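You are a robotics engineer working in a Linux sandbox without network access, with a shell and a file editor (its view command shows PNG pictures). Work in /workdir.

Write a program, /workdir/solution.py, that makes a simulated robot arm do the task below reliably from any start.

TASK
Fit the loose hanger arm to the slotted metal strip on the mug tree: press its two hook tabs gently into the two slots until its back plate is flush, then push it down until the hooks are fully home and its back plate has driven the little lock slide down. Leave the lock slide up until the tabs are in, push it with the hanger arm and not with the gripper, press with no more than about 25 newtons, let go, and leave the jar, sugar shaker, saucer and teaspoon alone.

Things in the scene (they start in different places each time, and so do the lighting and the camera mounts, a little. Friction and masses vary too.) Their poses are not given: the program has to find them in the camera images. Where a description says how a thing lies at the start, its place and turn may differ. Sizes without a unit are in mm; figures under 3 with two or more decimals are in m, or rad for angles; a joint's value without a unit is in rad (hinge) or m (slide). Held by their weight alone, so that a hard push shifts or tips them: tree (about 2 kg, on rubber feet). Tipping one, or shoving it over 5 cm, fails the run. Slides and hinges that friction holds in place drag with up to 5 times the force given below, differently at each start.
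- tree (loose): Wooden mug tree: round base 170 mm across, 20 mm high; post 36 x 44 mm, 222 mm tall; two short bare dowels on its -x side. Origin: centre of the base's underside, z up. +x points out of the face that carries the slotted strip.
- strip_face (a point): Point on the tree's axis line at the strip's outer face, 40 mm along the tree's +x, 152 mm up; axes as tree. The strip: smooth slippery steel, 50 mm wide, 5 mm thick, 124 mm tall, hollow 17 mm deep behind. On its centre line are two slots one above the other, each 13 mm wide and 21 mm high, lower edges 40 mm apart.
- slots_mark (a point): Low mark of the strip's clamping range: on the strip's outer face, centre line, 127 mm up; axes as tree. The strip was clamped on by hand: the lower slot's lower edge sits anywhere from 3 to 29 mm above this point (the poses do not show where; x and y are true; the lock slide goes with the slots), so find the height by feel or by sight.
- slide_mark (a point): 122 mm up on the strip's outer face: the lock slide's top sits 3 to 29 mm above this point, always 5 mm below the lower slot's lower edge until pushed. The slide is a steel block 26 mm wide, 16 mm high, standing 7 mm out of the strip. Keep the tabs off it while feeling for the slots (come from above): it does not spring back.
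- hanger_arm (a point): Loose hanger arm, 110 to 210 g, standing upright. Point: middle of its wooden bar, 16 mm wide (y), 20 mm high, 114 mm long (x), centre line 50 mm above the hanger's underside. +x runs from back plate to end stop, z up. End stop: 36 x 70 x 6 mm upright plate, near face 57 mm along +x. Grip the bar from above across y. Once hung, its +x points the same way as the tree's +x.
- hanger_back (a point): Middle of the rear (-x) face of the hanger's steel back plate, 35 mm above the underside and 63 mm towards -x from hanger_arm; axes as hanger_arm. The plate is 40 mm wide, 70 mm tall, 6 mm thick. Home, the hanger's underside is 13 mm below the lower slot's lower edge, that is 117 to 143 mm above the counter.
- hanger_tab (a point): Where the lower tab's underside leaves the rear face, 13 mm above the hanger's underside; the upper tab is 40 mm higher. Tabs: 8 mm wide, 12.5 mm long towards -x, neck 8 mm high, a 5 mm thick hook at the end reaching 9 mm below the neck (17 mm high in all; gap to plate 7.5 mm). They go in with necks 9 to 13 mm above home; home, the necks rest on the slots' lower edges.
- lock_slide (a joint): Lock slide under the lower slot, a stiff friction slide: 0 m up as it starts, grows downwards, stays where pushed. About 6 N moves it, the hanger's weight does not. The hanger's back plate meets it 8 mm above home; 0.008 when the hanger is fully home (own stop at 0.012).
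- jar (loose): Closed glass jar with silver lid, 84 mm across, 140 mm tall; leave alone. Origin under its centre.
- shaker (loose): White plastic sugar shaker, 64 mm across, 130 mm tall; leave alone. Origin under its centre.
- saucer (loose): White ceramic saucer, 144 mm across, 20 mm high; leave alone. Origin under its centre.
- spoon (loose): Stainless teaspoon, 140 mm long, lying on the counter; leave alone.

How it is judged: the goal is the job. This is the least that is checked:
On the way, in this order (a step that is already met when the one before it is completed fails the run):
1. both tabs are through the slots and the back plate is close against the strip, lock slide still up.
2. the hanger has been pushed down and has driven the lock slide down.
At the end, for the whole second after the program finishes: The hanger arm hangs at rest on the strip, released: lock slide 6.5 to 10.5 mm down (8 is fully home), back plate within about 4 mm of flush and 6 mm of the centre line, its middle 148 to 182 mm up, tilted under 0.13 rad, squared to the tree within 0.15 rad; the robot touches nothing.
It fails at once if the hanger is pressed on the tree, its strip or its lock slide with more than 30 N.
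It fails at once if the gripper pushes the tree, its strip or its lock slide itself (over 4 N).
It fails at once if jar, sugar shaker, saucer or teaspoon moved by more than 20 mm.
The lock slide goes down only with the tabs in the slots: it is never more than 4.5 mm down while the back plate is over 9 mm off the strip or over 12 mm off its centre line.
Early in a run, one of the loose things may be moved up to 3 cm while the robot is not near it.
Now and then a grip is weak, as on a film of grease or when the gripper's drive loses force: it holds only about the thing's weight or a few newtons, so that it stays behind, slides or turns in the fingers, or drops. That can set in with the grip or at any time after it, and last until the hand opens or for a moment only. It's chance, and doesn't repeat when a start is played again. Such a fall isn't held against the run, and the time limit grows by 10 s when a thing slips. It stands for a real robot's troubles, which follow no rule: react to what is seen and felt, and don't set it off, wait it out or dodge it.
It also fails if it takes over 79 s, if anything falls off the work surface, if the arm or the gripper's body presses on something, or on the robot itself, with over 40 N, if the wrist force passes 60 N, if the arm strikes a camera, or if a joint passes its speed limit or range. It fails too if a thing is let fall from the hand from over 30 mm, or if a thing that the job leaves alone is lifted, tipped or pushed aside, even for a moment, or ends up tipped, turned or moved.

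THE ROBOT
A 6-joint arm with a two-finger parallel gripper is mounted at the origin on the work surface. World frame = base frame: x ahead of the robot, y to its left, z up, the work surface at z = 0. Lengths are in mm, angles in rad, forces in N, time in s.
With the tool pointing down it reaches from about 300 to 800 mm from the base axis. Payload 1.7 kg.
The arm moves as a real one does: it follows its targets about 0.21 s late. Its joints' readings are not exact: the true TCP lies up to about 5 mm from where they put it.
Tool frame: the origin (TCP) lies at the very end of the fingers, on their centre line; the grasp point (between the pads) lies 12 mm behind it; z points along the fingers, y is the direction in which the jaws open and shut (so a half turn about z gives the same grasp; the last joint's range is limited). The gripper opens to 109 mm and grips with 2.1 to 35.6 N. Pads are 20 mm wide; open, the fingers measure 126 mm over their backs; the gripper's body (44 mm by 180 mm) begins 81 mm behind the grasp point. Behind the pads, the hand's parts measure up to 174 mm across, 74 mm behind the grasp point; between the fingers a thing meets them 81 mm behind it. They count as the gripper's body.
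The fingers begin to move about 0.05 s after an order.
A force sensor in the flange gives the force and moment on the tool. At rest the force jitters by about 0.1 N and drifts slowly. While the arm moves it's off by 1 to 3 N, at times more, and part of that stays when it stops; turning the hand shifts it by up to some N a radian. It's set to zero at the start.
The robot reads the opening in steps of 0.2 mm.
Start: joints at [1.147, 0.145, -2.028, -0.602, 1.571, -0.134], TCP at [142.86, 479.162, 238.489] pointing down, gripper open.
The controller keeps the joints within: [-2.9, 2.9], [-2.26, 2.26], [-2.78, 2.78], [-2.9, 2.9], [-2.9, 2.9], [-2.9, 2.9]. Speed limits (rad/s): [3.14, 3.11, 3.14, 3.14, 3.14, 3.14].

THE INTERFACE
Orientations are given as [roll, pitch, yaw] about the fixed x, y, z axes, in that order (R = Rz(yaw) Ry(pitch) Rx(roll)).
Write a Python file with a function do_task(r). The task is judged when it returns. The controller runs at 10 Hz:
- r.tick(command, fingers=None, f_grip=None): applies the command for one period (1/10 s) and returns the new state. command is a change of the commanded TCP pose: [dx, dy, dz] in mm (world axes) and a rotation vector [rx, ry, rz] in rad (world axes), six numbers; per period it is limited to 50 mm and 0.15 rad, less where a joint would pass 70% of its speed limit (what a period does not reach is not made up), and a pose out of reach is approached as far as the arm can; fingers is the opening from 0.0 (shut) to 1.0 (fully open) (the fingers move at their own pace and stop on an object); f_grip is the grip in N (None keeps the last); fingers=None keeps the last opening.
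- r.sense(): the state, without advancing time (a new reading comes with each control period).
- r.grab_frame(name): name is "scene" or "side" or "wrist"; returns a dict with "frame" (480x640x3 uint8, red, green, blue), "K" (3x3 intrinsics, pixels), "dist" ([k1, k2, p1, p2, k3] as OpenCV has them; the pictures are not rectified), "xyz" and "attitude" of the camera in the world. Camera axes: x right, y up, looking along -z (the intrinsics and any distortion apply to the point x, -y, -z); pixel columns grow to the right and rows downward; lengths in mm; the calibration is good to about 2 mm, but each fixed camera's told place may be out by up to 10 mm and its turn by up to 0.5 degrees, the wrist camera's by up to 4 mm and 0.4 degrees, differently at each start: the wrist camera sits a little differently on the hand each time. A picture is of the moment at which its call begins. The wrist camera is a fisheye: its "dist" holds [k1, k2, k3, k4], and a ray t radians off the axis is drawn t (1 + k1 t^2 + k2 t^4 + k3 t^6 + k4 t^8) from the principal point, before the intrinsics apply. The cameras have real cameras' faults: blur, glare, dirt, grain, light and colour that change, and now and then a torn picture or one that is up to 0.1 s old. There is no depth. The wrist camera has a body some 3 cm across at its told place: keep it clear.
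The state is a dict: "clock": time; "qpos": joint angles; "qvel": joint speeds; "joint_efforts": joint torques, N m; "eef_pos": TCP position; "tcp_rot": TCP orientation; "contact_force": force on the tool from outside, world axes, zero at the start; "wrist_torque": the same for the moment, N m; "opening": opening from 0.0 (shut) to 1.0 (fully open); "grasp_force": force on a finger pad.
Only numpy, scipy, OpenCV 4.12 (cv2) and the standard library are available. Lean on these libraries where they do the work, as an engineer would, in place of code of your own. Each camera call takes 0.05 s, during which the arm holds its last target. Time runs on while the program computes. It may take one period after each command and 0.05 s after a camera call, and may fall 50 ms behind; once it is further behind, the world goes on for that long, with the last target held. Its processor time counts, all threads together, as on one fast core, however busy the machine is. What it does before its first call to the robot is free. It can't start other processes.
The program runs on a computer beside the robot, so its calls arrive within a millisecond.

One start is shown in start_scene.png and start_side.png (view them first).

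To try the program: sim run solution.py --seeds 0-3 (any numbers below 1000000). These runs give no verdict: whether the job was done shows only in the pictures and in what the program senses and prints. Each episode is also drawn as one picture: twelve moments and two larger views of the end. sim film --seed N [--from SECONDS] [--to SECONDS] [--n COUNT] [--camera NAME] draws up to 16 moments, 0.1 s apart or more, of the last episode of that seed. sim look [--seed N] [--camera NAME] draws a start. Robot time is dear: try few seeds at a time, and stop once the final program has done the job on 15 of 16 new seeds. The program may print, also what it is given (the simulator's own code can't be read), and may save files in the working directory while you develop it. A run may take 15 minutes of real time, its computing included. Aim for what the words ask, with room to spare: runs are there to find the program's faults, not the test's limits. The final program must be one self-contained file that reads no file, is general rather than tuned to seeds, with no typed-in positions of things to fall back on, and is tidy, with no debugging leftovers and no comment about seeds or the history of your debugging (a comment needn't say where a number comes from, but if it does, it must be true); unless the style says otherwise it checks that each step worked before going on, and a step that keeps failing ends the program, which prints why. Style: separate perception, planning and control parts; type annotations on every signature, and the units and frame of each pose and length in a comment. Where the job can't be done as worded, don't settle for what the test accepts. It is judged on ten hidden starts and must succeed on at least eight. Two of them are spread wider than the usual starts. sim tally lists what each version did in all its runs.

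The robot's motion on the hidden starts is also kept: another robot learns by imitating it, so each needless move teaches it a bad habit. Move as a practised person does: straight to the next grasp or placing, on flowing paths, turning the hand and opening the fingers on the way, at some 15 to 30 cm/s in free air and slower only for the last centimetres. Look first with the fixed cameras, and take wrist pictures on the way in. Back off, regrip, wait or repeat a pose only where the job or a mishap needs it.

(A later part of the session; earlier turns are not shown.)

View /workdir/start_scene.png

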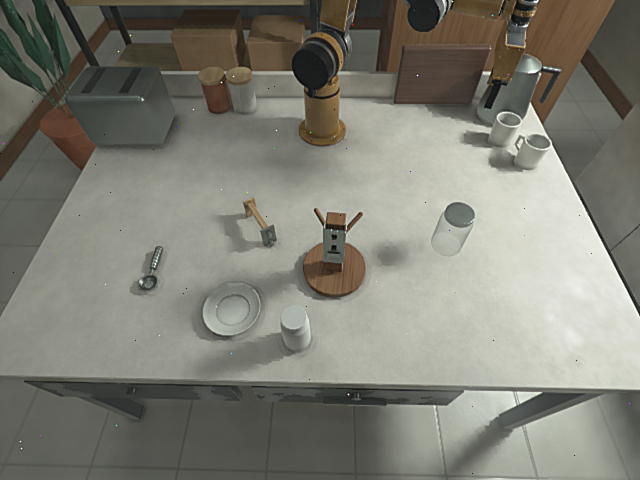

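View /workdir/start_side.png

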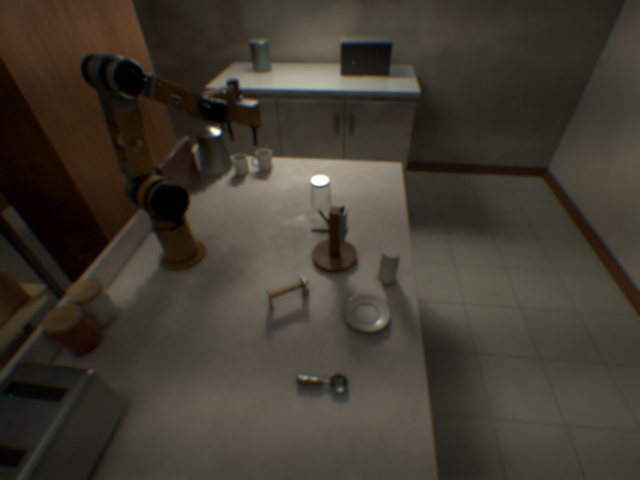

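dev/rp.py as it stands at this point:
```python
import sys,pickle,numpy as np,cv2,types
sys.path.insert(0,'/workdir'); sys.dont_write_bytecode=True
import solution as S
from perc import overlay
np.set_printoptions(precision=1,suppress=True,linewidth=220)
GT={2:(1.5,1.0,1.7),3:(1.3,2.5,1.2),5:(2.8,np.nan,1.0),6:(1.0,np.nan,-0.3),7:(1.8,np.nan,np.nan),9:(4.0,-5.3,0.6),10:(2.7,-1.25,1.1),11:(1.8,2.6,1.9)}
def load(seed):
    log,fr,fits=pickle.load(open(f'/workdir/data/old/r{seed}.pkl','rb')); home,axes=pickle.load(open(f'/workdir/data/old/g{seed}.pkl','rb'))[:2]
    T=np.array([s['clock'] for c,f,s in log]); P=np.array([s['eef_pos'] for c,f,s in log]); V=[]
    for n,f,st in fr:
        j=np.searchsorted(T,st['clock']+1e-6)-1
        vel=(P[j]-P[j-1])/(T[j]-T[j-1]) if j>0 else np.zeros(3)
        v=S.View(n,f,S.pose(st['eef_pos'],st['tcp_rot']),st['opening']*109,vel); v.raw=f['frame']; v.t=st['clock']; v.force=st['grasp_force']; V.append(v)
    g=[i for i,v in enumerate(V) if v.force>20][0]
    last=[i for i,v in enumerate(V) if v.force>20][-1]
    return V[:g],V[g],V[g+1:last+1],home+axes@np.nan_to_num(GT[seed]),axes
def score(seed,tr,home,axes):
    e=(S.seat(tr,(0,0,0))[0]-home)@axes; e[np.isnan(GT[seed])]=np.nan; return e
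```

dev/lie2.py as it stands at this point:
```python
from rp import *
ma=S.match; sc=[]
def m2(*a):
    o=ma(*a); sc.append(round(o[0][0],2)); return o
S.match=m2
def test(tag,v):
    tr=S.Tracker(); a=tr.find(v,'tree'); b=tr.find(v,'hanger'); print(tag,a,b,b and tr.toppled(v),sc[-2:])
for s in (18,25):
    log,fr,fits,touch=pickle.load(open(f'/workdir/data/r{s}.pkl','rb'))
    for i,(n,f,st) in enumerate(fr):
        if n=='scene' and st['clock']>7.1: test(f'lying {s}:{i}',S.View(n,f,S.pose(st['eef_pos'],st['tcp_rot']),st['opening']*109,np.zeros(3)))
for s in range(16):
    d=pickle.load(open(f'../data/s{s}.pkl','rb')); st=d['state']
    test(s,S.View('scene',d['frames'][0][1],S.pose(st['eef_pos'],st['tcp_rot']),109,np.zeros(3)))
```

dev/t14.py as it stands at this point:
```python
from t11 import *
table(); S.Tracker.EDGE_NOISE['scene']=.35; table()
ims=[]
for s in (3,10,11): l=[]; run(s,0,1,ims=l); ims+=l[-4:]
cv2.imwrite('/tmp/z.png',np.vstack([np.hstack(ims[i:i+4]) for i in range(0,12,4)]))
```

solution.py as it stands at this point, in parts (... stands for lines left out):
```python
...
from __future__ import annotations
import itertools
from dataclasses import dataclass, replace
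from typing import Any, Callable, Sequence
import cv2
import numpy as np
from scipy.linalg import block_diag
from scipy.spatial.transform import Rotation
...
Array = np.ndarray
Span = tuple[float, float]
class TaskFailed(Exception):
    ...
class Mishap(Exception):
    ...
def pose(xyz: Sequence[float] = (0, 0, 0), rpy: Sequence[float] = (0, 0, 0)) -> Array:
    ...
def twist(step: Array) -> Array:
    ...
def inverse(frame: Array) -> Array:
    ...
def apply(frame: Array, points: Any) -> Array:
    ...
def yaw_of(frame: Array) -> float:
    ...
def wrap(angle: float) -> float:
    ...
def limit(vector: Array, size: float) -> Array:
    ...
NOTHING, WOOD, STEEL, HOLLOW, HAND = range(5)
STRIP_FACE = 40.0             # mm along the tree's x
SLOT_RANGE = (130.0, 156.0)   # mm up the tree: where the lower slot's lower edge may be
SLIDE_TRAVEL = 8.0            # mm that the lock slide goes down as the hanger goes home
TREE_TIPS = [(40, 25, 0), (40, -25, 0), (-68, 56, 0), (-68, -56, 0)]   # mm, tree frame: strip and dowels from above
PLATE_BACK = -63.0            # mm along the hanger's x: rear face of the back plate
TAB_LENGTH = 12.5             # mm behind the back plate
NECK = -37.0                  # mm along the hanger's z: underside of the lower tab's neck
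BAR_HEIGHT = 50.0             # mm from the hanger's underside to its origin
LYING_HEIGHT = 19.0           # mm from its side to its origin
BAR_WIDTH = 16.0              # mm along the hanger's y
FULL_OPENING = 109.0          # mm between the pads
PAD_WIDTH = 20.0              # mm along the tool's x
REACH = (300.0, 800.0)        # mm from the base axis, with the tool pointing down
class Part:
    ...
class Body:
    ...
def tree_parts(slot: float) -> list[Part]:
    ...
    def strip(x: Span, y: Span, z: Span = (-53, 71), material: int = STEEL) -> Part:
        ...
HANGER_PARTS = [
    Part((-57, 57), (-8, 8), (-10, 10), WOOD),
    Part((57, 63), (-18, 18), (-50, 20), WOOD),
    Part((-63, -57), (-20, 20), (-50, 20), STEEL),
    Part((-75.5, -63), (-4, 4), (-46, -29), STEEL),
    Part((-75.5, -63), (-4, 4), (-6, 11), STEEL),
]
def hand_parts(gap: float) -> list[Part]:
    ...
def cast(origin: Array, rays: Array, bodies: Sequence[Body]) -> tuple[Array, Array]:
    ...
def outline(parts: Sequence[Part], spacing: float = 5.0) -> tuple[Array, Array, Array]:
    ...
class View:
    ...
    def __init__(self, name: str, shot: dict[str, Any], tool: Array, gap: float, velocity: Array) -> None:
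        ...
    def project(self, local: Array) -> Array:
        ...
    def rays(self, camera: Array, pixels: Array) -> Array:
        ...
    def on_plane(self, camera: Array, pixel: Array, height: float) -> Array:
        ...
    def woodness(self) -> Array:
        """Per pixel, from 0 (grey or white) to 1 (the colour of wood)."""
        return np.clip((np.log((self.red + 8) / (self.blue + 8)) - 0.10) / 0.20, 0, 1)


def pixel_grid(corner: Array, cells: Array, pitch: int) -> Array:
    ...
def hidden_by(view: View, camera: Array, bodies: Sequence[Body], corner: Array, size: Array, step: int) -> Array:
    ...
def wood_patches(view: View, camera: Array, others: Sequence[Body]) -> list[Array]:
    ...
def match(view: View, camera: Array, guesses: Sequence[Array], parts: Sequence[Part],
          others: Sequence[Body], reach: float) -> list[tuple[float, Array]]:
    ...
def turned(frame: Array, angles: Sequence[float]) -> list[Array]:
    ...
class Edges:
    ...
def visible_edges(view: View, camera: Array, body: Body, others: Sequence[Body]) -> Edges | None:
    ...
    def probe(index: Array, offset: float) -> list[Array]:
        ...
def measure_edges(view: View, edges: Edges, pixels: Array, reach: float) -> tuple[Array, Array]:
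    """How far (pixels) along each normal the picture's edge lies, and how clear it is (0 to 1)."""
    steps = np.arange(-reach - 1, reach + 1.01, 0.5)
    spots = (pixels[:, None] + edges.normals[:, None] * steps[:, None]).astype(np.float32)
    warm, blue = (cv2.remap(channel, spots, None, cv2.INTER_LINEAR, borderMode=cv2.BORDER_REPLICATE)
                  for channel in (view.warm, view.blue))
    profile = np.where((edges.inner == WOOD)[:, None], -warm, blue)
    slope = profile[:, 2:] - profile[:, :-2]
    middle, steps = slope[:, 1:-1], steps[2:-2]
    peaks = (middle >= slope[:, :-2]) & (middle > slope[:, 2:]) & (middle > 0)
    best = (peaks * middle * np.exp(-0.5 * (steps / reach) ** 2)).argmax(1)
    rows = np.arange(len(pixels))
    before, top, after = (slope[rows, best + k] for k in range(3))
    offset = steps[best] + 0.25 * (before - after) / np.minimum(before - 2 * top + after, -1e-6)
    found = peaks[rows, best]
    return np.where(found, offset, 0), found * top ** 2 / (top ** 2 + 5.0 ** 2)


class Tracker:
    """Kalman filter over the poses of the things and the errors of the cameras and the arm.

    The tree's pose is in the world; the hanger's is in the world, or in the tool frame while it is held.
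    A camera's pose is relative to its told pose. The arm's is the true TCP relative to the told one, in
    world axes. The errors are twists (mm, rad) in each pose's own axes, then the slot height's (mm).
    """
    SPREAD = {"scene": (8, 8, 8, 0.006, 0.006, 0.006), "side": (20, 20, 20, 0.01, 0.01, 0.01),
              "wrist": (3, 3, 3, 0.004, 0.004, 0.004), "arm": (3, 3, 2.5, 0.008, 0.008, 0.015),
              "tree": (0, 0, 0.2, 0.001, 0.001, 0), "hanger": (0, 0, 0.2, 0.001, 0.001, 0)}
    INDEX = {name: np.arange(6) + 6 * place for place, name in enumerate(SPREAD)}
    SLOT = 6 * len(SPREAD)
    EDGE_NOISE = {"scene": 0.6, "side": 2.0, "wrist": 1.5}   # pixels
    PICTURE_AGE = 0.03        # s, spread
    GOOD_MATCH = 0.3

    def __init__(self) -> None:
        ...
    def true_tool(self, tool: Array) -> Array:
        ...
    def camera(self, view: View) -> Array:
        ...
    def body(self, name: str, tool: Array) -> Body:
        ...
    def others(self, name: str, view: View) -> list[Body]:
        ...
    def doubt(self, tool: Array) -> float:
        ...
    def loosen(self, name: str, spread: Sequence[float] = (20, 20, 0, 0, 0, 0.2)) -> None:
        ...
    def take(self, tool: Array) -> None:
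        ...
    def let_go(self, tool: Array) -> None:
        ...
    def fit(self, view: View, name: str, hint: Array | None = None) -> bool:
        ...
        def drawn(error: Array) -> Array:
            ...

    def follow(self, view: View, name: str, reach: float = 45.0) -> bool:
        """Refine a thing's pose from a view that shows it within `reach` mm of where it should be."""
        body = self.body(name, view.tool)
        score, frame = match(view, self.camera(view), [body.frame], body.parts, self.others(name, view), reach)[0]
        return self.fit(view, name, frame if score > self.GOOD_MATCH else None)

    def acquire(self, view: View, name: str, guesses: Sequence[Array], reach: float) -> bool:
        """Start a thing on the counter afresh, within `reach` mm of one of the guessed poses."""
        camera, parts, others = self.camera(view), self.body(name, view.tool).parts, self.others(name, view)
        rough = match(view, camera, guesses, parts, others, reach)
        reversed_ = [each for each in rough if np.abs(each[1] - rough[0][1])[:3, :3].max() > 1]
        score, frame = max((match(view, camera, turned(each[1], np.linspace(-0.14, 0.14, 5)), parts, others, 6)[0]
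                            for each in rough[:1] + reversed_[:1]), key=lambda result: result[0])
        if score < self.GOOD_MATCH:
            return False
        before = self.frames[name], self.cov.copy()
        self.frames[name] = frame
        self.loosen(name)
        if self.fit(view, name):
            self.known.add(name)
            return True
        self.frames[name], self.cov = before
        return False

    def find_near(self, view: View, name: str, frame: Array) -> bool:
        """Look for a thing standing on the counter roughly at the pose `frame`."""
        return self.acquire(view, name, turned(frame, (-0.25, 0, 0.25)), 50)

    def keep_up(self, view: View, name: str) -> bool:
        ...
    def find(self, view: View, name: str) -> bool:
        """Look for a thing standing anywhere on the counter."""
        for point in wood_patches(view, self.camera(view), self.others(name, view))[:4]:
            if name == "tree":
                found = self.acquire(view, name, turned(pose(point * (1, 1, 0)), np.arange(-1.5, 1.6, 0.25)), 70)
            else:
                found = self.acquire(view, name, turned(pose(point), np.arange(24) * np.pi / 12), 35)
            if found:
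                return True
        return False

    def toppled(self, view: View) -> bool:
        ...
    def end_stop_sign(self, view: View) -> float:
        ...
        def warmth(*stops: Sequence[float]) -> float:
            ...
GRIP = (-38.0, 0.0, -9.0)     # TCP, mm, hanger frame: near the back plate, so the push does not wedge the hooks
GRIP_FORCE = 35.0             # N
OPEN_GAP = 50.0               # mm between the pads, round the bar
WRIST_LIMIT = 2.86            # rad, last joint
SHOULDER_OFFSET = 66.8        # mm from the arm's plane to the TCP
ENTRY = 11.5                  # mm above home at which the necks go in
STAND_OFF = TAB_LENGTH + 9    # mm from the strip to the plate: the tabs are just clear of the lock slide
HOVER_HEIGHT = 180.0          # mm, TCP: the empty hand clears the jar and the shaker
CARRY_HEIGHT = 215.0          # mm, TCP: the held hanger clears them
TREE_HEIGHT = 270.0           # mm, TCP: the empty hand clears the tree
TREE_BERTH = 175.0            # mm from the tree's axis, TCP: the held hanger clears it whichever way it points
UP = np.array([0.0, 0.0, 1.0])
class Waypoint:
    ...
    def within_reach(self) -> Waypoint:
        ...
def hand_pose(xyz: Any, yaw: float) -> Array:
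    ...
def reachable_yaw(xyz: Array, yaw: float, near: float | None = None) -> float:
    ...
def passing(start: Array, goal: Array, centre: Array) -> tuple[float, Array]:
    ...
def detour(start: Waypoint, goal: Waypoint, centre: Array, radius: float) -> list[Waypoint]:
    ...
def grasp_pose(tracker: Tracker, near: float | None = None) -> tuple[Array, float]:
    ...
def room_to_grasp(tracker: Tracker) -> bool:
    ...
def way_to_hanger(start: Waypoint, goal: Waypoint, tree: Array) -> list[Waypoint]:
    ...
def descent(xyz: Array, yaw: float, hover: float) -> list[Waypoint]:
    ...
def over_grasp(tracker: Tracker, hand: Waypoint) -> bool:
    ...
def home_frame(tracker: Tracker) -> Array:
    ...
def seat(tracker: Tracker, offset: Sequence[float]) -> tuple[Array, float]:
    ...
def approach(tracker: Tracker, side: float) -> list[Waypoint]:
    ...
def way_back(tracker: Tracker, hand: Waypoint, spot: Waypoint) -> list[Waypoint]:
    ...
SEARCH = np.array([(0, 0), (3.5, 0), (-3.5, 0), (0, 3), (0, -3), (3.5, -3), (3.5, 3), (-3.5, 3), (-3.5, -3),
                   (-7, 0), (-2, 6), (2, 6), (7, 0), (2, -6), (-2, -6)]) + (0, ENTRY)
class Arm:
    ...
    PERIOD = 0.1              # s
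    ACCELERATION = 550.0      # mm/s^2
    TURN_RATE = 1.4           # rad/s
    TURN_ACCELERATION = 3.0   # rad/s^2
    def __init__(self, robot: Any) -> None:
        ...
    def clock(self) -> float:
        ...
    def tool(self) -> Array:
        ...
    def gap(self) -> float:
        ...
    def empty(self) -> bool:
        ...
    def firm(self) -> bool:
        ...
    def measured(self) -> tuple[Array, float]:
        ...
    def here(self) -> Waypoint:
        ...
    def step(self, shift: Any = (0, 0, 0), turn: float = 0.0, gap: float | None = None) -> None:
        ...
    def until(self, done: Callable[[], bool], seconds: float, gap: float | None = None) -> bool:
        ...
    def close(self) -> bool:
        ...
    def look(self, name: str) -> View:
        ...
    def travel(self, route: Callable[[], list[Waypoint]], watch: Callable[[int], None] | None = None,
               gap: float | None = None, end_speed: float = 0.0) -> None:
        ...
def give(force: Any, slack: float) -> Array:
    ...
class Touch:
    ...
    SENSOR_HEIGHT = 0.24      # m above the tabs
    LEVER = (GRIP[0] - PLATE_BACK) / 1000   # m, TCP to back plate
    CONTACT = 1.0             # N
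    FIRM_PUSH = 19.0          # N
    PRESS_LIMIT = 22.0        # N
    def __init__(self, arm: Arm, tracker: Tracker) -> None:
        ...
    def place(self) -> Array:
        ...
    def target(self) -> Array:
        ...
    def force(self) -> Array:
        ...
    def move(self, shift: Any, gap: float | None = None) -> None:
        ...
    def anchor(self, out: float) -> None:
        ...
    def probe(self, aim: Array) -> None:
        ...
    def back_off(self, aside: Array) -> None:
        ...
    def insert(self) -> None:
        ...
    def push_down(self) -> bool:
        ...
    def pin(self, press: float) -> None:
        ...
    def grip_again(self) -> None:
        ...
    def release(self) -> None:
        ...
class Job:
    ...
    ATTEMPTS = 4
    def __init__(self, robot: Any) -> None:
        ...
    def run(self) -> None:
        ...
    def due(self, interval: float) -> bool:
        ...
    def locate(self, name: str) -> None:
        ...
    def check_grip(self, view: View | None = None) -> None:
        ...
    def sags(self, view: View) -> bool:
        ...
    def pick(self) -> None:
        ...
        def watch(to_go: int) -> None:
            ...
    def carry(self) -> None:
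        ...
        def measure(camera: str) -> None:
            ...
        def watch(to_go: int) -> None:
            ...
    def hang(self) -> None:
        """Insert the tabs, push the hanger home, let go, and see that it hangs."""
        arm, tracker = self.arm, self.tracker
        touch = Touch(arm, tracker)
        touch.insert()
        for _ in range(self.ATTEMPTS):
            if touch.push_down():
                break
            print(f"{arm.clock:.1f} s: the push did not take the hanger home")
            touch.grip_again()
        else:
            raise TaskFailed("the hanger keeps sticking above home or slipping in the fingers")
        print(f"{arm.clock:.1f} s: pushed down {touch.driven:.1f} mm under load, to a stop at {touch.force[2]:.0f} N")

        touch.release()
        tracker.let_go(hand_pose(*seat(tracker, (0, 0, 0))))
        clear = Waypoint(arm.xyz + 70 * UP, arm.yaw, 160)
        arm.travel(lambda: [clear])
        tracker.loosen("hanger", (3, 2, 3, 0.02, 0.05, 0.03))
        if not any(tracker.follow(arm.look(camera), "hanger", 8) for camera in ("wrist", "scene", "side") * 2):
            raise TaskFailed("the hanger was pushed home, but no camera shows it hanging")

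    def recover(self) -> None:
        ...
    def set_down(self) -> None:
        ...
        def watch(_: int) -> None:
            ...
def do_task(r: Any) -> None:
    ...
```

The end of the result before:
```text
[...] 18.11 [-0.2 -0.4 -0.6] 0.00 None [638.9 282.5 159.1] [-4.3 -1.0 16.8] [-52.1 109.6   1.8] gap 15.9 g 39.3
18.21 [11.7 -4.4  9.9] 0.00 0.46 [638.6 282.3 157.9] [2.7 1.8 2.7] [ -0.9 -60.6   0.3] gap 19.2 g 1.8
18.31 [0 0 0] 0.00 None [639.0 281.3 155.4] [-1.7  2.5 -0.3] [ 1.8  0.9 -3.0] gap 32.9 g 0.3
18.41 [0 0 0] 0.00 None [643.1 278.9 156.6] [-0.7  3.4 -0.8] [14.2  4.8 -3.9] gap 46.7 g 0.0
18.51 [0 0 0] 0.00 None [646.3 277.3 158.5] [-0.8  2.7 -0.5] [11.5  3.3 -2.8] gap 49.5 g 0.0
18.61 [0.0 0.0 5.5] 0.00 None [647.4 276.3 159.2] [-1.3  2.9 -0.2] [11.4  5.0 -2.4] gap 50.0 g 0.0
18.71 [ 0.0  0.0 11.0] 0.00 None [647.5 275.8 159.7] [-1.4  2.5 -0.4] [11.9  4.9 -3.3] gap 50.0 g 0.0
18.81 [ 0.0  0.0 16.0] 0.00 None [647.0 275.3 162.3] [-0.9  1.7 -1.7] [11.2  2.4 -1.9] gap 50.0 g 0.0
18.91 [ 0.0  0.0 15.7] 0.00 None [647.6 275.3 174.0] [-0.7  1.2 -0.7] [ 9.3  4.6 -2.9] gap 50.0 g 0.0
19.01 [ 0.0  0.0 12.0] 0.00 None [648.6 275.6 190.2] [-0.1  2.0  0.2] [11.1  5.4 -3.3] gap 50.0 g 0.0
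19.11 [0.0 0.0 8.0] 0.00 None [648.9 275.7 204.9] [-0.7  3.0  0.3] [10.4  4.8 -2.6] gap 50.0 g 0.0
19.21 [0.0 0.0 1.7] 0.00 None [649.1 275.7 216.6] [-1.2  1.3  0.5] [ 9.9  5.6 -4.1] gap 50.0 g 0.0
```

```bash
cd /workdir; python3 - <<'E'
s=open('solution.py').read()
a='''        print(f"{arm.clock:.1f} s: pushed down {touch.driven:.1f} mm under load, to a stop at {touch.force[2]:.0f} N")
'''
assert a in s
s=s.replace(a,'''        print(f"{arm.clock:.1f} s: hand went {touch.driven:.1f} mm down under load, stopped at {touch.force[2]:.0f} N")
''')
open('solution.py','w').write(s)
E
awk 'length>120{print FNR": "length}' solution.py; sed -n '/^class Job/,$p' solution.py; sim run solution.py --seeds 100-103
```

```text
class Job:
    """The steps of the job, each checked before the next, and what to do when one goes wrong."""
    ATTEMPTS = 4

    def __init__(self, robot: Any) -> None:
        self.arm, self.tracker = Arm(robot), Tracker()
        self.picked_at = self.arm.here()        # the hand at the last grasp
        self.stood: Array | None = None         # the hanger's pose at the last grasp, mm, world
        self.sign_at_grasp = 0.0                # how well the end stop showed in the wrist view then
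        self.looked = 0.0                       # s, time of the last picture taken on the move

    def run(self) -> None:
        self.locate("tree")
        self.locate("hanger")
        for _ in range(self.ATTEMPTS):
            try:
                self.pick()
                self.carry()
                self.hang()
                return
            except Mishap as mishap:
                print(f"{self.arm.clock:.1f} s: {mishap}")
                self.recover()
        raise TaskFailed(f"{self.ATTEMPTS} grasps all went wrong")

    def due(self, interval: float) -> bool:
        """True once every `interval` seconds."""
        if self.arm.clock < self.looked + interval:
            return False
        self.looked = self.arm.clock
        return True

    def locate(self, name: str) -> None:
        """Find a thing on the counter with the fixed cameras, the sharper one first."""
        if not any(self.tracker.find(self.arm.look(camera), name) for camera in 4 * ["scene"] + 3 * ["side"]):
            raise TaskFailed(f"no camera shows the {name} standing on the counter")

    def check_grip(self, view: View | None = None) -> None:
        """Raise a mishap if the fingers' force, or a wrist view, shows that the hanger is no longer held fast."""
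        if not self.arm.firm:
            raise Mishap("the hanger slipped out of the fingers" if self.arm.empty else "the grip has gone weak")
        if view and self.sags(view) and self.sags(self.arm.look("wrist")):
            raise Mishap("the hanger has turned in the fingers")

    def sags(self, view: View) -> bool:
        """Whether the end stop has left the place in the wrist view that it had at the grasp."""
        return self.tracker.end_stop_sign(view) < min(0.3, self.sign_at_grasp - 0.3)

    def pick(self) -> None:
        """Go to the hanger, following it with the wrist camera on the way in, and grip its bar."""
        arm, tracker = self.arm, self.tracker
        if not room_to_grasp(tracker):
            raise TaskFailed("there is no room for the hand at the hanger")
        seen = over_grasp(tracker, arm.here())
        xyz, yaw = grasp_pose(tracker, arm.yaw if seen else None)
        if seen:
            way, hover = [], arm.xyz[2]
        else:
            tracker.loosen("hanger")
            hover = HOVER_HEIGHT
            way = way_to_hanger(arm.here(), descent(xyz, yaw, hover)[0], tracker.frames["tree"][:3, 3])

        def watch(to_go: int) -> None:
            nonlocal seen
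            offset = arm.state["eef_pos"] - grasp_pose(tracker)[0]
            if np.linalg.norm(offset[:2]) < 70 and offset[2] > 25 and self.due(0.2):
                seen = tracker.keep_up(arm.look("wrist"), "hanger") or seen
            if to_go == 0 and not seen:
                raise Mishap("the wrist camera does not show the hanger")

        arm.travel(lambda: way + descent(*grasp_pose(tracker, yaw), hover), watch, OPEN_GAP)
        self.picked_at, self.stood = arm.here(), tracker.frames["hanger"]
        if not arm.until(lambda: np.linalg.norm(arm.state["eef_pos"] - arm.xyz) < 8, 1.0):
            arm.xyz, arm.yaw = arm.measured()
            raise Mishap("the hand did not reach the hanger")
        if not arm.close():
            raise Mishap("the fingers have no firm, square grip on the bar")
        tracker.take(arm.tool)
        view = arm.look("wrist")
        tracker.follow(view, "hanger", 8)
        self.sign_at_grasp = tracker.end_stop_sign(view)
        self.check_grip()

    def carry(self) -> None:
        """Bring the hanger to the slots, measuring it against the tree on the way in."""
        arm, tracker = self.arm, self.tracker
        tree = tracker.frames["tree"]
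        side = np.sign(apply(inverse(tree), arm.xyz)[1])
        lift = Waypoint(np.r_[arm.xyz[:2], CARRY_HEIGHT], arm.yaw, 220, 50)
        way = [lift] + detour(lift, approach(tracker, side)[0], tree[:3, 3], TREE_BERTH)
        tracker.loosen("tree", (15, 15, 0, 0, 0, 0.1))
        tracker.loosen("arm", (6, 6, 0.5, 0.002, 0.002, 0.003))
        cameras, spare_looks = itertools.cycle(("scene", "wrist", "scene")), ["side", "scene", "wrist"] * 2
        tree_seen, self.looked = False, arm.clock

        def measure(camera: str) -> None:
            view = arm.look(camera)
            if camera == "wrist":
                self.check_grip(view)
                tracker.follow(view, "tree")
            tracker.follow(view, "hanger", 8 if camera == "wrist" else 30)

        def watch(to_go: int) -> None:
            nonlocal tree_seen
            self.check_grip()
            xyz, yaw = arm.measured()
            goal = approach(tracker, side)[-1]
            if not tree_seen and xyz[2] > 120:
                tree_seen = tracker.keep_up(arm.look("scene"), "tree") or to_go < 2
            elif to_go < 3 and np.linalg.norm(xyz - goal.xyz) < 170 and abs(yaw - goal.yaw) < 0.5:
                measure(next(cameras))
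            elif self.due(0.5):
                self.check_grip(arm.look("wrist"))
            while to_go == 0 and spare_looks and tracker.doubt(arm.tool) > 3.0:
                measure(spare_looks.pop())
            if to_go == 0 and tracker.doubt(arm.tool) > 6.0:
                raise Mishap("the cameras cannot place the hanger against the strip")

        arm.travel(lambda: way + approach(tracker, side), watch, end_speed=20)

    def hang(self) -> None:
        """Insert the tabs, push the hanger home, let go, and see that it hangs."""
        arm, tracker = self.arm, self.tracker
        touch = Touch(arm, tracker)
        touch.insert()
        for _ in range(self.ATTEMPTS):
            if touch.push_down():
                break
            print(f"{arm.clock:.1f} s: the push did not take the hanger home")
            touch.grip_again()
        else:
            raise TaskFailed("the hanger keeps sticking above home or slipping in the fingers")
        print(f"{arm.clock:.1f} s: hand went {touch.driven:.1f} mm down under load, stopped at {touch.force[2]:.0f} N")

        touch.release()
        tracker.let_go(hand_pose(*seat(tracker, (0, 0, 0))))
        clear = Waypoint(arm.xyz + 70 * UP, arm.yaw, 160)
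        arm.travel(lambda: [clear])
        tracker.loosen("hanger", (3, 2, 3, 0.02, 0.05, 0.03))
        if not any(tracker.follow(arm.look(camera), "hanger", 8) for camera in ("wrist", "scene", "side") * 2):
            raise TaskFailed("the hanger was pushed home, but no camera shows it hanging")

    def recover(self) -> None:
        """Set the hanger down if it is still held, open the hand and find the hanger again."""
        arm, tracker = self.arm, self.tracker
        if tracker.held:
            try:
                self.set_down()
            except Mishap as mishap:
                print(f"{arm.clock:.1f} s: {mishap}")
            tracker.let_go(arm.tool)
        tracker.known.discard("hanger")
        arm.until(lambda: arm.gap > OPEN_GAP - 10, 1.0, OPEN_GAP)
        at_spot = self.stood is not None and np.linalg.norm((arm.xyz - self.picked_at.xyz)[:2]) < 20
        if at_spot and tracker.find_near(arm.look("wrist"), "hanger", self.stood) and over_grasp(tracker, arm.here()):
            return
        by_tree = np.linalg.norm((arm.xyz - tracker.frames["tree"][:3, 3])[:2]) < TREE_BERTH
        above = Waypoint(np.r_[arm.xyz[:2], max(arm.xyz[2], TREE_HEIGHT if by_tree else HOVER_HEIGHT)], arm.yaw, 220)
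        arm.travel(lambda: [above])
        if "hanger" not in tracker.known:
            self.locate("hanger")
        if all(tracker.toppled(arm.look("scene")) for _ in range(2)):
            raise TaskFailed("the hanger has fallen on its side, and this program cannot stand it up")

    def set_down(self) -> None:
        """Take the hanger, unless it has dropped, back to where it stood and lower it onto the counter."""
        arm, level = self.arm, self.picked_at.xyz[2]
        if arm.empty:
            return

        def watch(_: int) -> None:
            if arm.empty:
                raise Mishap("the hanger dropped on the way back")

        way = way_back(self.tracker, arm.here(), self.picked_at)
        arm.travel(lambda: way, watch, end_speed=40)
        # If the hanger has turned in the fingers, its end stop lands first and the last stretch levels it.
        landed = arm.state["contact_force"][2] + 10
        while arm.xyz[2] > level - 2 and arm.state["eef_pos"][2] > level + 4 and arm.state["contact_force"][2] < landed:
            arm.step(-UP * np.clip((arm.xyz[2] - level) / 4, 1.0, 5.0))


def do_task(r: Any) -> None:
    """Hang the hanger arm on the mug tree; print why if that cannot be done."""
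    try:
        Job(r).run()
        print("The hanger arm is home.")
    except TaskFailed as reason:
        print(f"Stopped: {reason}.")
seed 100: ran (15.2 s, 0.05 s of it while the program computed)
  peaks (forces smoothed over 0.04 s; joint_speed as a share of its limit): {'wrist_N': 16.6, 'joint_speed': 0.59}
  printed:
    12.9 s: hand went 8.4 mm down under load, stopped at 20 N
    The hanger arm is home.
seed 101: ran (13.8 s)
  peaks (forces smoothed over 0.04 s; joint_speed as a share of its limit): {'wrist_N': 16.12, 'joint_speed': 0.51}
  printed:
    11.6 s: hand went 8.0 mm down under load, stopped at 18 N
    The hanger arm is home.
seed 102: ran (16.4 s, 0.05 s of it while the program computed)
  peaks (forces smoothed over 0.04 s; joint_speed as a share of its limit): {'wrist_N': 16.39, 'joint_speed': 0.42}
  printed:
    14.2 s: hand went 8.6 mm down under load, stopped at 17 N
    The hanger arm is home.
seed 103: ran (14.46 s, 0.06 s of it while the program computed)
  peaks (forces smoothed over 0.04 s; joint_speed as a share of its limit): {'wrist_N': 16.72, 'joint_speed': 0.5}
  printed:
    12.2 s: hand went 8.2 mm down under load, stopped at 18 N
    The hanger arm is home.
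seed 100 drawn, picture: /workdir/pics/film_101_100.png
seed 101 drawn, picture: /workdir/pics/film_101_101.png
seed 102 drawn, picture: /workdir/pics/film_101_102.png
seed 103 drawn, picture: /workdir/pics/film_101_103.png
4 run
```

```bash
cd /workdir/dev; cat > rev.py <<'E'
from rp import *
ma=S.match; sc=[]
def m2(*a):
    o=ma(*a); sc.append(o[0][0]); return o
S.match=m2
def test(tag,f,st):
    v=S.View('scene',f,S.pose(st['eef_pos'],st['tcp_rot']),109,np.zeros(3))
    tr=S.Tracker(); tr.find(v,'tree'); b=tr.find(v,'hanger'); print(f"{tag}: yaw {np.degrees(S.yaw_of(tr.frames['hanger'])):.0f} {max(sc[-2:]):.2f}/{min(sc[-2:]):.2f}",end=' | ')
for s in range(16):
    d=pickle.load(open(f'../data/s{s}.pkl','rb')); test(s,d['frames'][0][1],d['state'])
for s in (17,18,25,28,36,47,50,51,53):
    n,f,st=pickle.load(open(f'/workdir/data/r{s}.pkl','rb'))[1][1]; test(s,f,st)
E
python3 rev.py
```

View /workdir/pics/film_101_100.png

```text
0: yaw 83 0.78/0.58 | 1: yaw 30 0.85/0.57 | 2: yaw 106 0.84/0.74 | 3: yaw 143 0.85/0.47 | 4: yaw 22 0.86/0.50 | 5: yaw -160 0.82/0.49 | 6: yaw 126 0.78/0.69 | 7: yaw -33 0.87/0.58 | 8: yaw -66 0.81/0.72 | 9: yaw -32 0.84/0.60 | 10: yaw 36 0.87/0.54 | 11: yaw -177 0.87/0.46 | 12: yaw -125 0.59/0.53 | 13: yaw -6 0.83/0.53 | 14: yaw 113 0.82/0.56 | 15: yaw -133 0.82/0.42 | 17: yaw -36 0.79/0.61 | 18: yaw -24 0.79/0.45 | 25: yaw -74 0.85/0.73 | 28: yaw -111 0.78/0.57 | 36: yaw 59 0.83/0.55 | 47: yaw -10 0.86/0.60 | 50: yaw 77 0.81/0.59 | 51: yaw 67 0.80/0.69 | 53: yaw -164 0.82/0.50 |
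```

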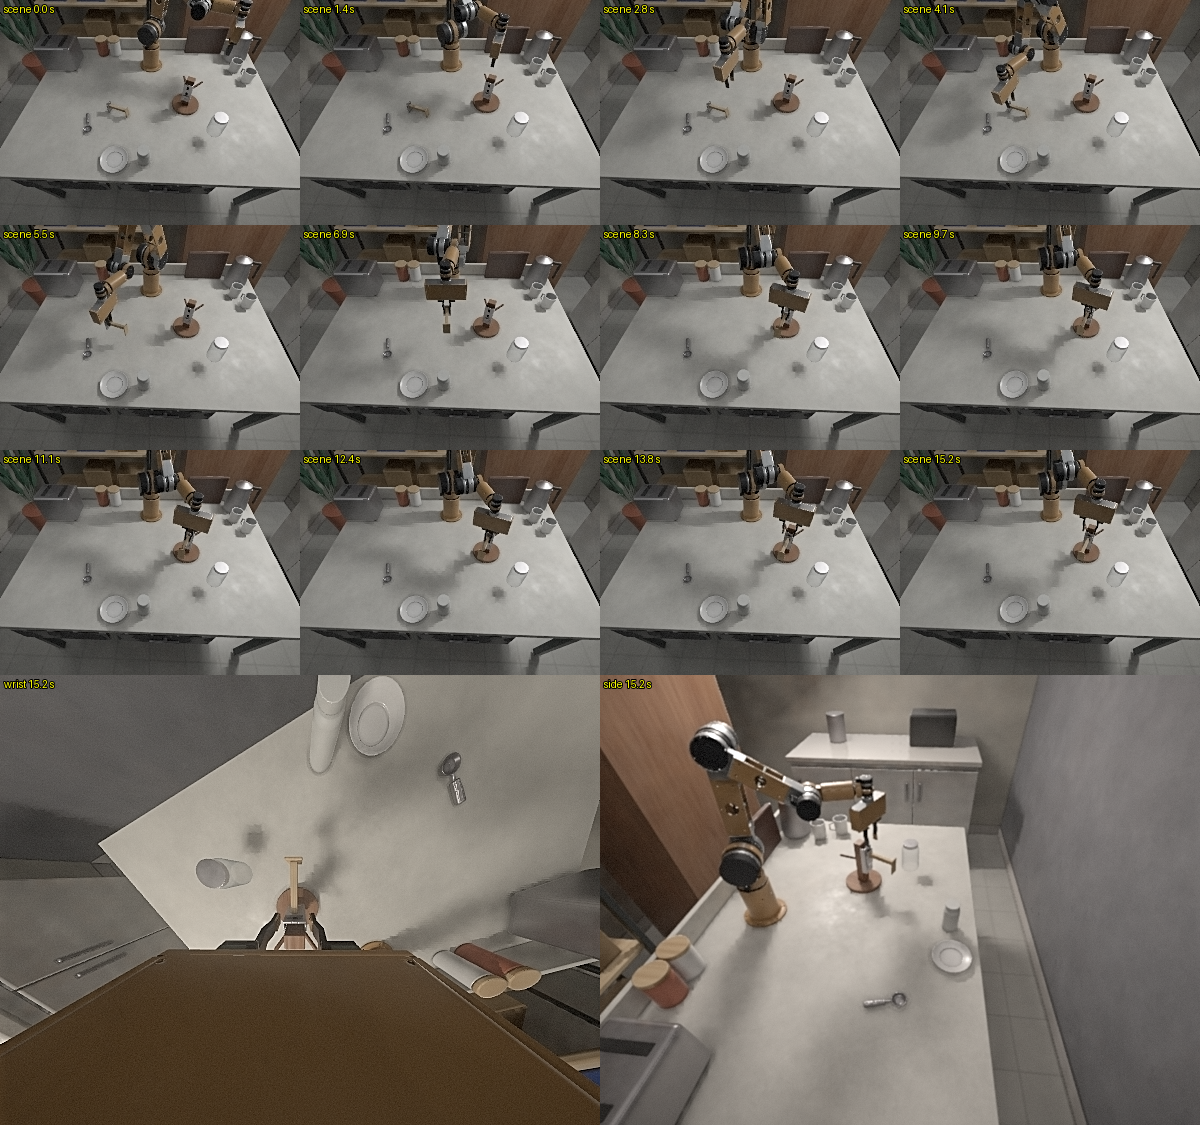

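```bash
cd /workdir/dev; cat > w.py <<'E'
from rp import *
import cv2
ims=[]
for s in (12,0,2,6,8):
    d=pickle.load(open(f'../data/s{s}.pkl','rb')); st=d['state']; col=[]
    for k,n in ((0,'scene'),(1,'side')):
        v=S.View(n,d['frames'][k][1],S.pose(st['eef_pos'],st['tcp_rot']),109,np.zeros(3))
        if k==0: tr=S.Tracker(); tr.find(v,'tree'); tr.find(v,'hanger')
        c=v.project(S.apply(S.inverse(tr.camera(v)),tr.frames['hanger'][:3,3])).astype(int); sl=np.s_[c[1]-35:c[1]+35,c[0]-50:c[0]+50]
        lr=np.log((v.red+8)/(v.blue+8))[sl]; print(s,n,np.percentile(lr,[50,90,97,99]).round(2))
        col+=[d['frames'][k][1]['frame'][sl][...,::-1],np.repeat((v.woodness()[sl]*255).astype(np.uint8)[...,None],3,2)]
    ims.append(np.vstack(col))
cv2.imwrite('/tmp/z.png',cv2.resize(np.hstack(ims),None,fx=3,fy=3,interpolation=0))
E
python3 w.py
```

View /tmp/z.png

```text
12 scene [-0.   0.   0.2  0.3]
12 side [-0.   0.   0.1  0.4]
0 scene [-0.   0.   0.3  0.4]
0 side [-0.   0.   0.2  0.4]
2 scene [-0.   0.   0.4  0.5]
2 side [0.  0.1 0.6 0.7]
6 scene [-0.   0.   0.3  0.4]
6 side [-0.  -0.   0.2  0.4]
8 scene [-0.   0.   0.3  0.4]
8 side [0.  0.  0.3 0.3]
```

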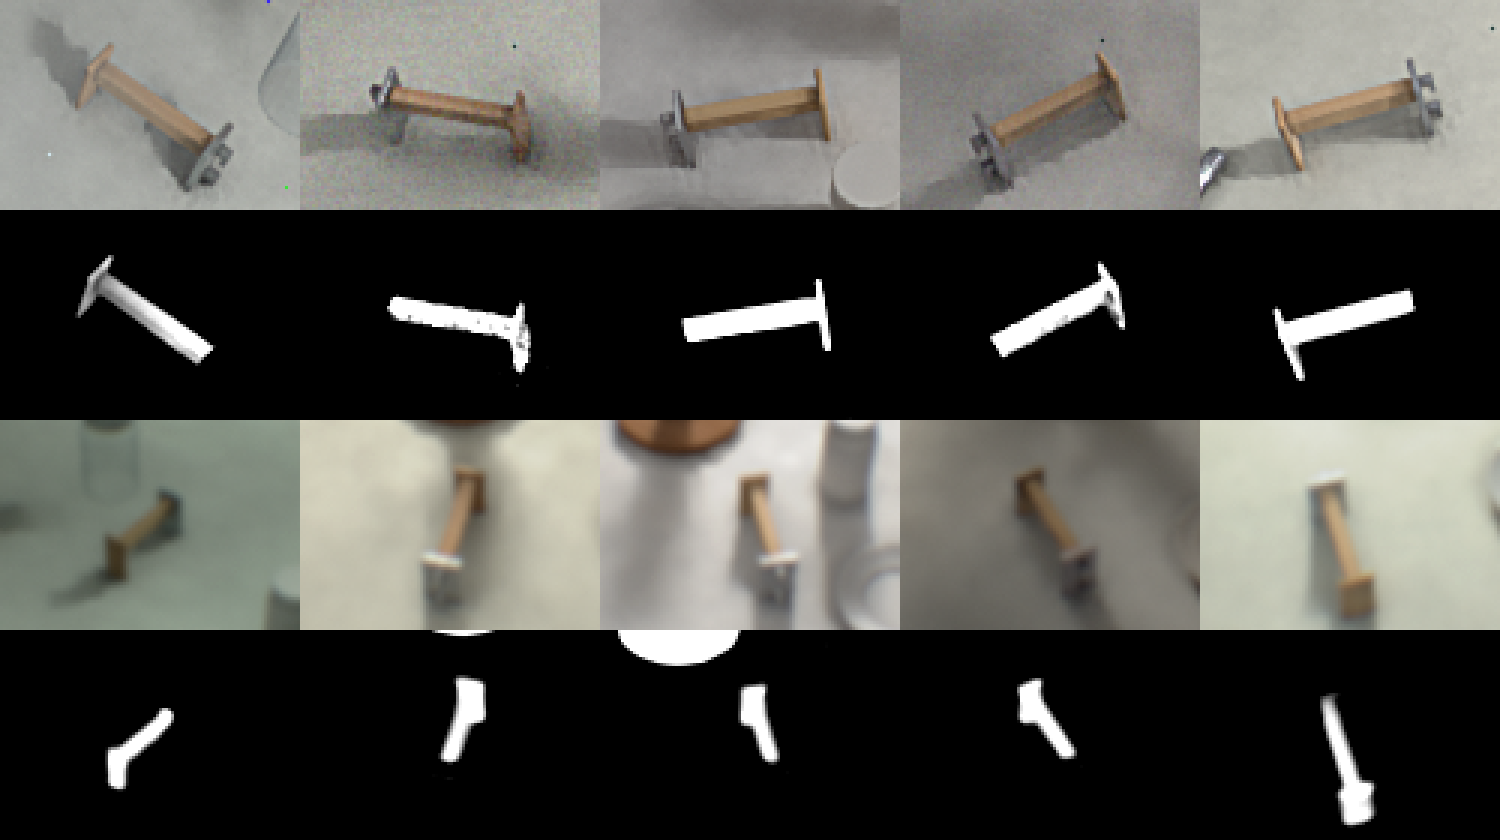

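```bash
cd /workdir/dev; cat > rev2.py <<'E'
from rp import *
ma=S.match; sc=[]
def m2(*a):
    o=ma(*a); sc.append(o[0][0]); return o
S.match=m2
data=[]
for s in range(16):
    d=pickle.load(open(f'../data/s{s}.pkl','rb')); data.append((d['frames'][0][1],d['state']))
for s in (17,18,25,28,36,47,50,51,53): data.append(pickle.load(open(f'/workdir/data/r{s}.pkl','rb'))[1][1][1:])
ref={}
for haze in (0,0.25,0.4):
  for lo,w in ((0.10,0.20),(0.06,0.16),(0.04,0.14)):
    S.View.woodness=lambda self: np.clip((np.log((self.red + 8) / (self.blue + 8)) - lo) / w, 0, 1)
    M=[];bad=0;miss=0
    for i,(f,st) in enumerate(data):
        f=dict(f,frame=(f['frame']*(1-haze)+haze*230).astype(np.uint8))
        v=S.View('scene',f,S.pose(st['eef_pos'],st['tcp_rot']),109,np.zeros(3)); tr=S.Tracker()
        if not(tr.find(v,'tree') and tr.find(v,'hanger')): miss+=1; continue
        r=ref.setdefault(i,tr.frames); bad+=max(np.abs(r[k]-tr.frames[k])[:3,:3].max() for k in ('tree','hanger'))>.1; M.append(abs(sc[-1]-sc[-2]))
    print(haze,lo,w,'miss',miss,'wrong',bad,'least margins',[round(x,2) for x in sorted(M)[:4]])
E
python3 rev2.py
```

```text
0 0.1 0.2 miss 0 wrong 0 least margins [0.06, 0.09, 0.1, 0.1]
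0 0.06 0.16 miss 0 wrong 0 least margins [0.08, 0.08, 0.1, 0.11]
0 0.04 0.14 miss 0 wrong 1 least margins [0.05, 0.06, 0.1, 0.11]
0.25 0.1 0.2 miss 4 wrong 0 least margins [0.03, 0.04, 0.05, 0.06]
0.25 0.06 0.16 miss 0 wrong 0 least margins [0.05, 0.07, 0.07, 0.09]
0.25 0.04 0.14 miss 0 wrong 0 least margins [0.08, 0.08, 0.08, 0.08]
0.4 0.1 0.2 miss 25 wrong 0 least margins []
0.4 0.06 0.16 miss 3 wrong 0 least margins [0.03, 0.05, 0.06, 0.06]
0.4 0.04 0.14 miss 0 wrong 0 least margins [0.05, 0.05, 0.06, 0.07]
```

```bash
cd /workdir/dev; sed -i 's/((0.10,0.20),(0.06,0.16),(0.04,0.14))/((0.10,0.20),(0.07,0.16),(0.05,0.15),(0.04,0.14))/; s/for haze in (0,0.25,0.4)/for haze in (0,0.25)/' rev2.py; sed -i "s/; M.append(abs(sc\[-1\]-sc\[-2\]))/; M.append(abs(sc[-1]-sc[-2])); [print('  ',i,k,tr.frames[k][:2,3],r[k][:2,3],S.yaw_of(tr.frames[k]),S.yaw_of(r[k])) for k in ('tree','hanger') if np.abs(r[k]-tr.frames[k])[:3,:3].max()>.1]/" rev2.py; python3 rev2.py
```

```text
0 0.1 0.2 miss 0 wrong 0 least margins [0.06, 0.09, 0.1, 0.1]
0 0.07 0.16 miss 0 wrong 0 least margins [0.08, 0.09, 0.1, 0.12]
0 0.05 0.15 miss 0 wrong 0 least margins [0.08, 0.1, 0.11, 0.12]
   3 hanger [ 394.4 -105.9] [431.6 135.9] -0.3797286436559519 2.490726070494178
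0 0.04 0.14 miss 0 wrong 1 least margins [0.05, 0.06, 0.1, 0.11]
0.25 0.1 0.2 miss 4 wrong 0 least margins [0.03, 0.04, 0.05, 0.06]
0.25 0.07 0.16 miss 0 wrong 0 least margins [0.05, 0.05, 0.07, 0.08]
0.25 0.05 0.15 miss 0 wrong 0 least margins [0.07, 0.08, 0.08, 0.11]
0.25 0.04 0.14 miss 0 wrong 0 least margins [0.08, 0.08, 0.08, 0.08]
```

```bash
cd /workdir; python3 - <<'E'
s=open('solution.py').read()
def rep(a,b):
    global s
    assert s.count(a)==1,(s.count(a),a)
    s=s.replace(a,b)
rep("- 0.10) / 0.20, 0, 1)","- 0.07) / 0.16, 0, 1)")
rep("    GOOD_MATCH = 0.3\n","    GOOD_MATCH = 0.3          # score, where a thing is expected\n    SURE_MATCH = 0.45         # score, anywhere on the counter: the tree's dowels look a little like the bar\n")
rep("guesses: Sequence[Array], reach: float) -> bool:\n        \"\"\"Start a thing on the counter afresh, within `reach` mm of one of the guessed poses.\"\"\"",
    "guesses: Sequence[Array], reach: float, least: float) -> bool:\n        \"\"\"Start a thing on the counter afresh, if it scores `least` within `reach` mm of a guessed pose.\"\"\"")
rep("        if score < self.GOOD_MATCH:\n","        if score < least:\n")
rep("turned(frame, (-0.25, 0, 0.25)), 50)","turned(frame, (-0.25, 0, 0.25)), 50, self.GOOD_MATCH)")
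rep('''                found = self.acquire(view, name, turned(pose(point * (1, 1, 0)), np.arange(-1.5, 1.6, 0.25)), 70)
            else:
                found = self.acquire(view, name, turned(pose(point), np.arange(24) * np.pi / 12), 35)
            if found:
''','''                guesses, reach = turned(pose(point * (1, 1, 0)), np.arange(-1.5, 1.6, 0.25)), 70
            else:
                guesses, reach = turned(pose(point), np.arange(24) * np.pi / 12), 35
            if self.acquire(view, name, guesses, reach, self.SURE_MATCH):
''')
open('solution.py','w').write(s)
E
cd dev; cat > sc.py <<'E'
from rp import *
ma=S.match; sc=[]
def m2(*a):
    o=ma(*a); sc.append(o[0][0]); return o
S.match=m2
for k,n in ((0,'scene'),(1,'side')):
    o=[]
    for s in range(16):
        d=pickle.load(open(f'../data/s{s}.pkl','rb')); st=d['state']; V=lambda k,n:S.View(n,d['frames'][k][1],S.pose(st['eef_pos'],st['tcp_rot']),109,np.zeros(3))
        tr=S.Tracker(); a=tr.find(V(0,'scene'),'tree'); t=max(sc[-2:]); b=tr.find(V(k,n),'hanger'); o.append(f"{int(a)}{int(b)} {t:.2f} {max(sc[-2:]):.2f} y{np.degrees(S.yaw_of(tr.frames['hanger'])):.0f}")
    print(n,' | '.join(o))
E
python3 sc.py; python3 lie2.py | head -4; awk 'length>120{print FNR": "length}' ../solution.py
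```

```text
scene 11 0.89 0.84 y83 | 11 0.81 0.89 y30 | 11 0.84 0.87 y106 | 11 0.86 0.79 y143 | 11 0.92 0.85 y22 | 11 0.87 0.87 y-160 | 11 0.87 0.85 y126 | 11 0.90 0.91 y-33 | 11 0.89 0.86 y-66 | 11 0.91 0.88 y-32 | 11 0.88 0.89 y36 | 11 0.88 0.93 y-177 | 11 0.87 0.77 y-125 | 11 0.88 0.86 y-6 | 11 0.89 0.87 y113 | 11 0.87 0.87 y-133
side 11 0.89 0.82 y85 | 11 0.81 0.53 y29 | 11 0.84 0.78 y106 | 10 0.86 0.35 y0 | 11 0.92 0.66 y22 | 11 0.87 0.70 y-156 | 11 0.87 0.77 y125 | 11 0.90 0.65 y-33 | 11 0.89 0.81 y-65 | 11 0.91 0.55 y-32 | 11 0.88 0.60 y37 | 11 0.88 0.78 y-177 | 11 0.87 0.83 y-123 | 11 0.88 0.69 y-7 | 11 0.89 0.65 y115 | 11 0.87 0.81 y-133
lying 18:19 True True True [0.74, 0.9]
lying 18:35 True True True [0.73, 0.9]
lying 25:34 True True False [0.58, 0.6]
0 True True False [0.86, 0.68]
```

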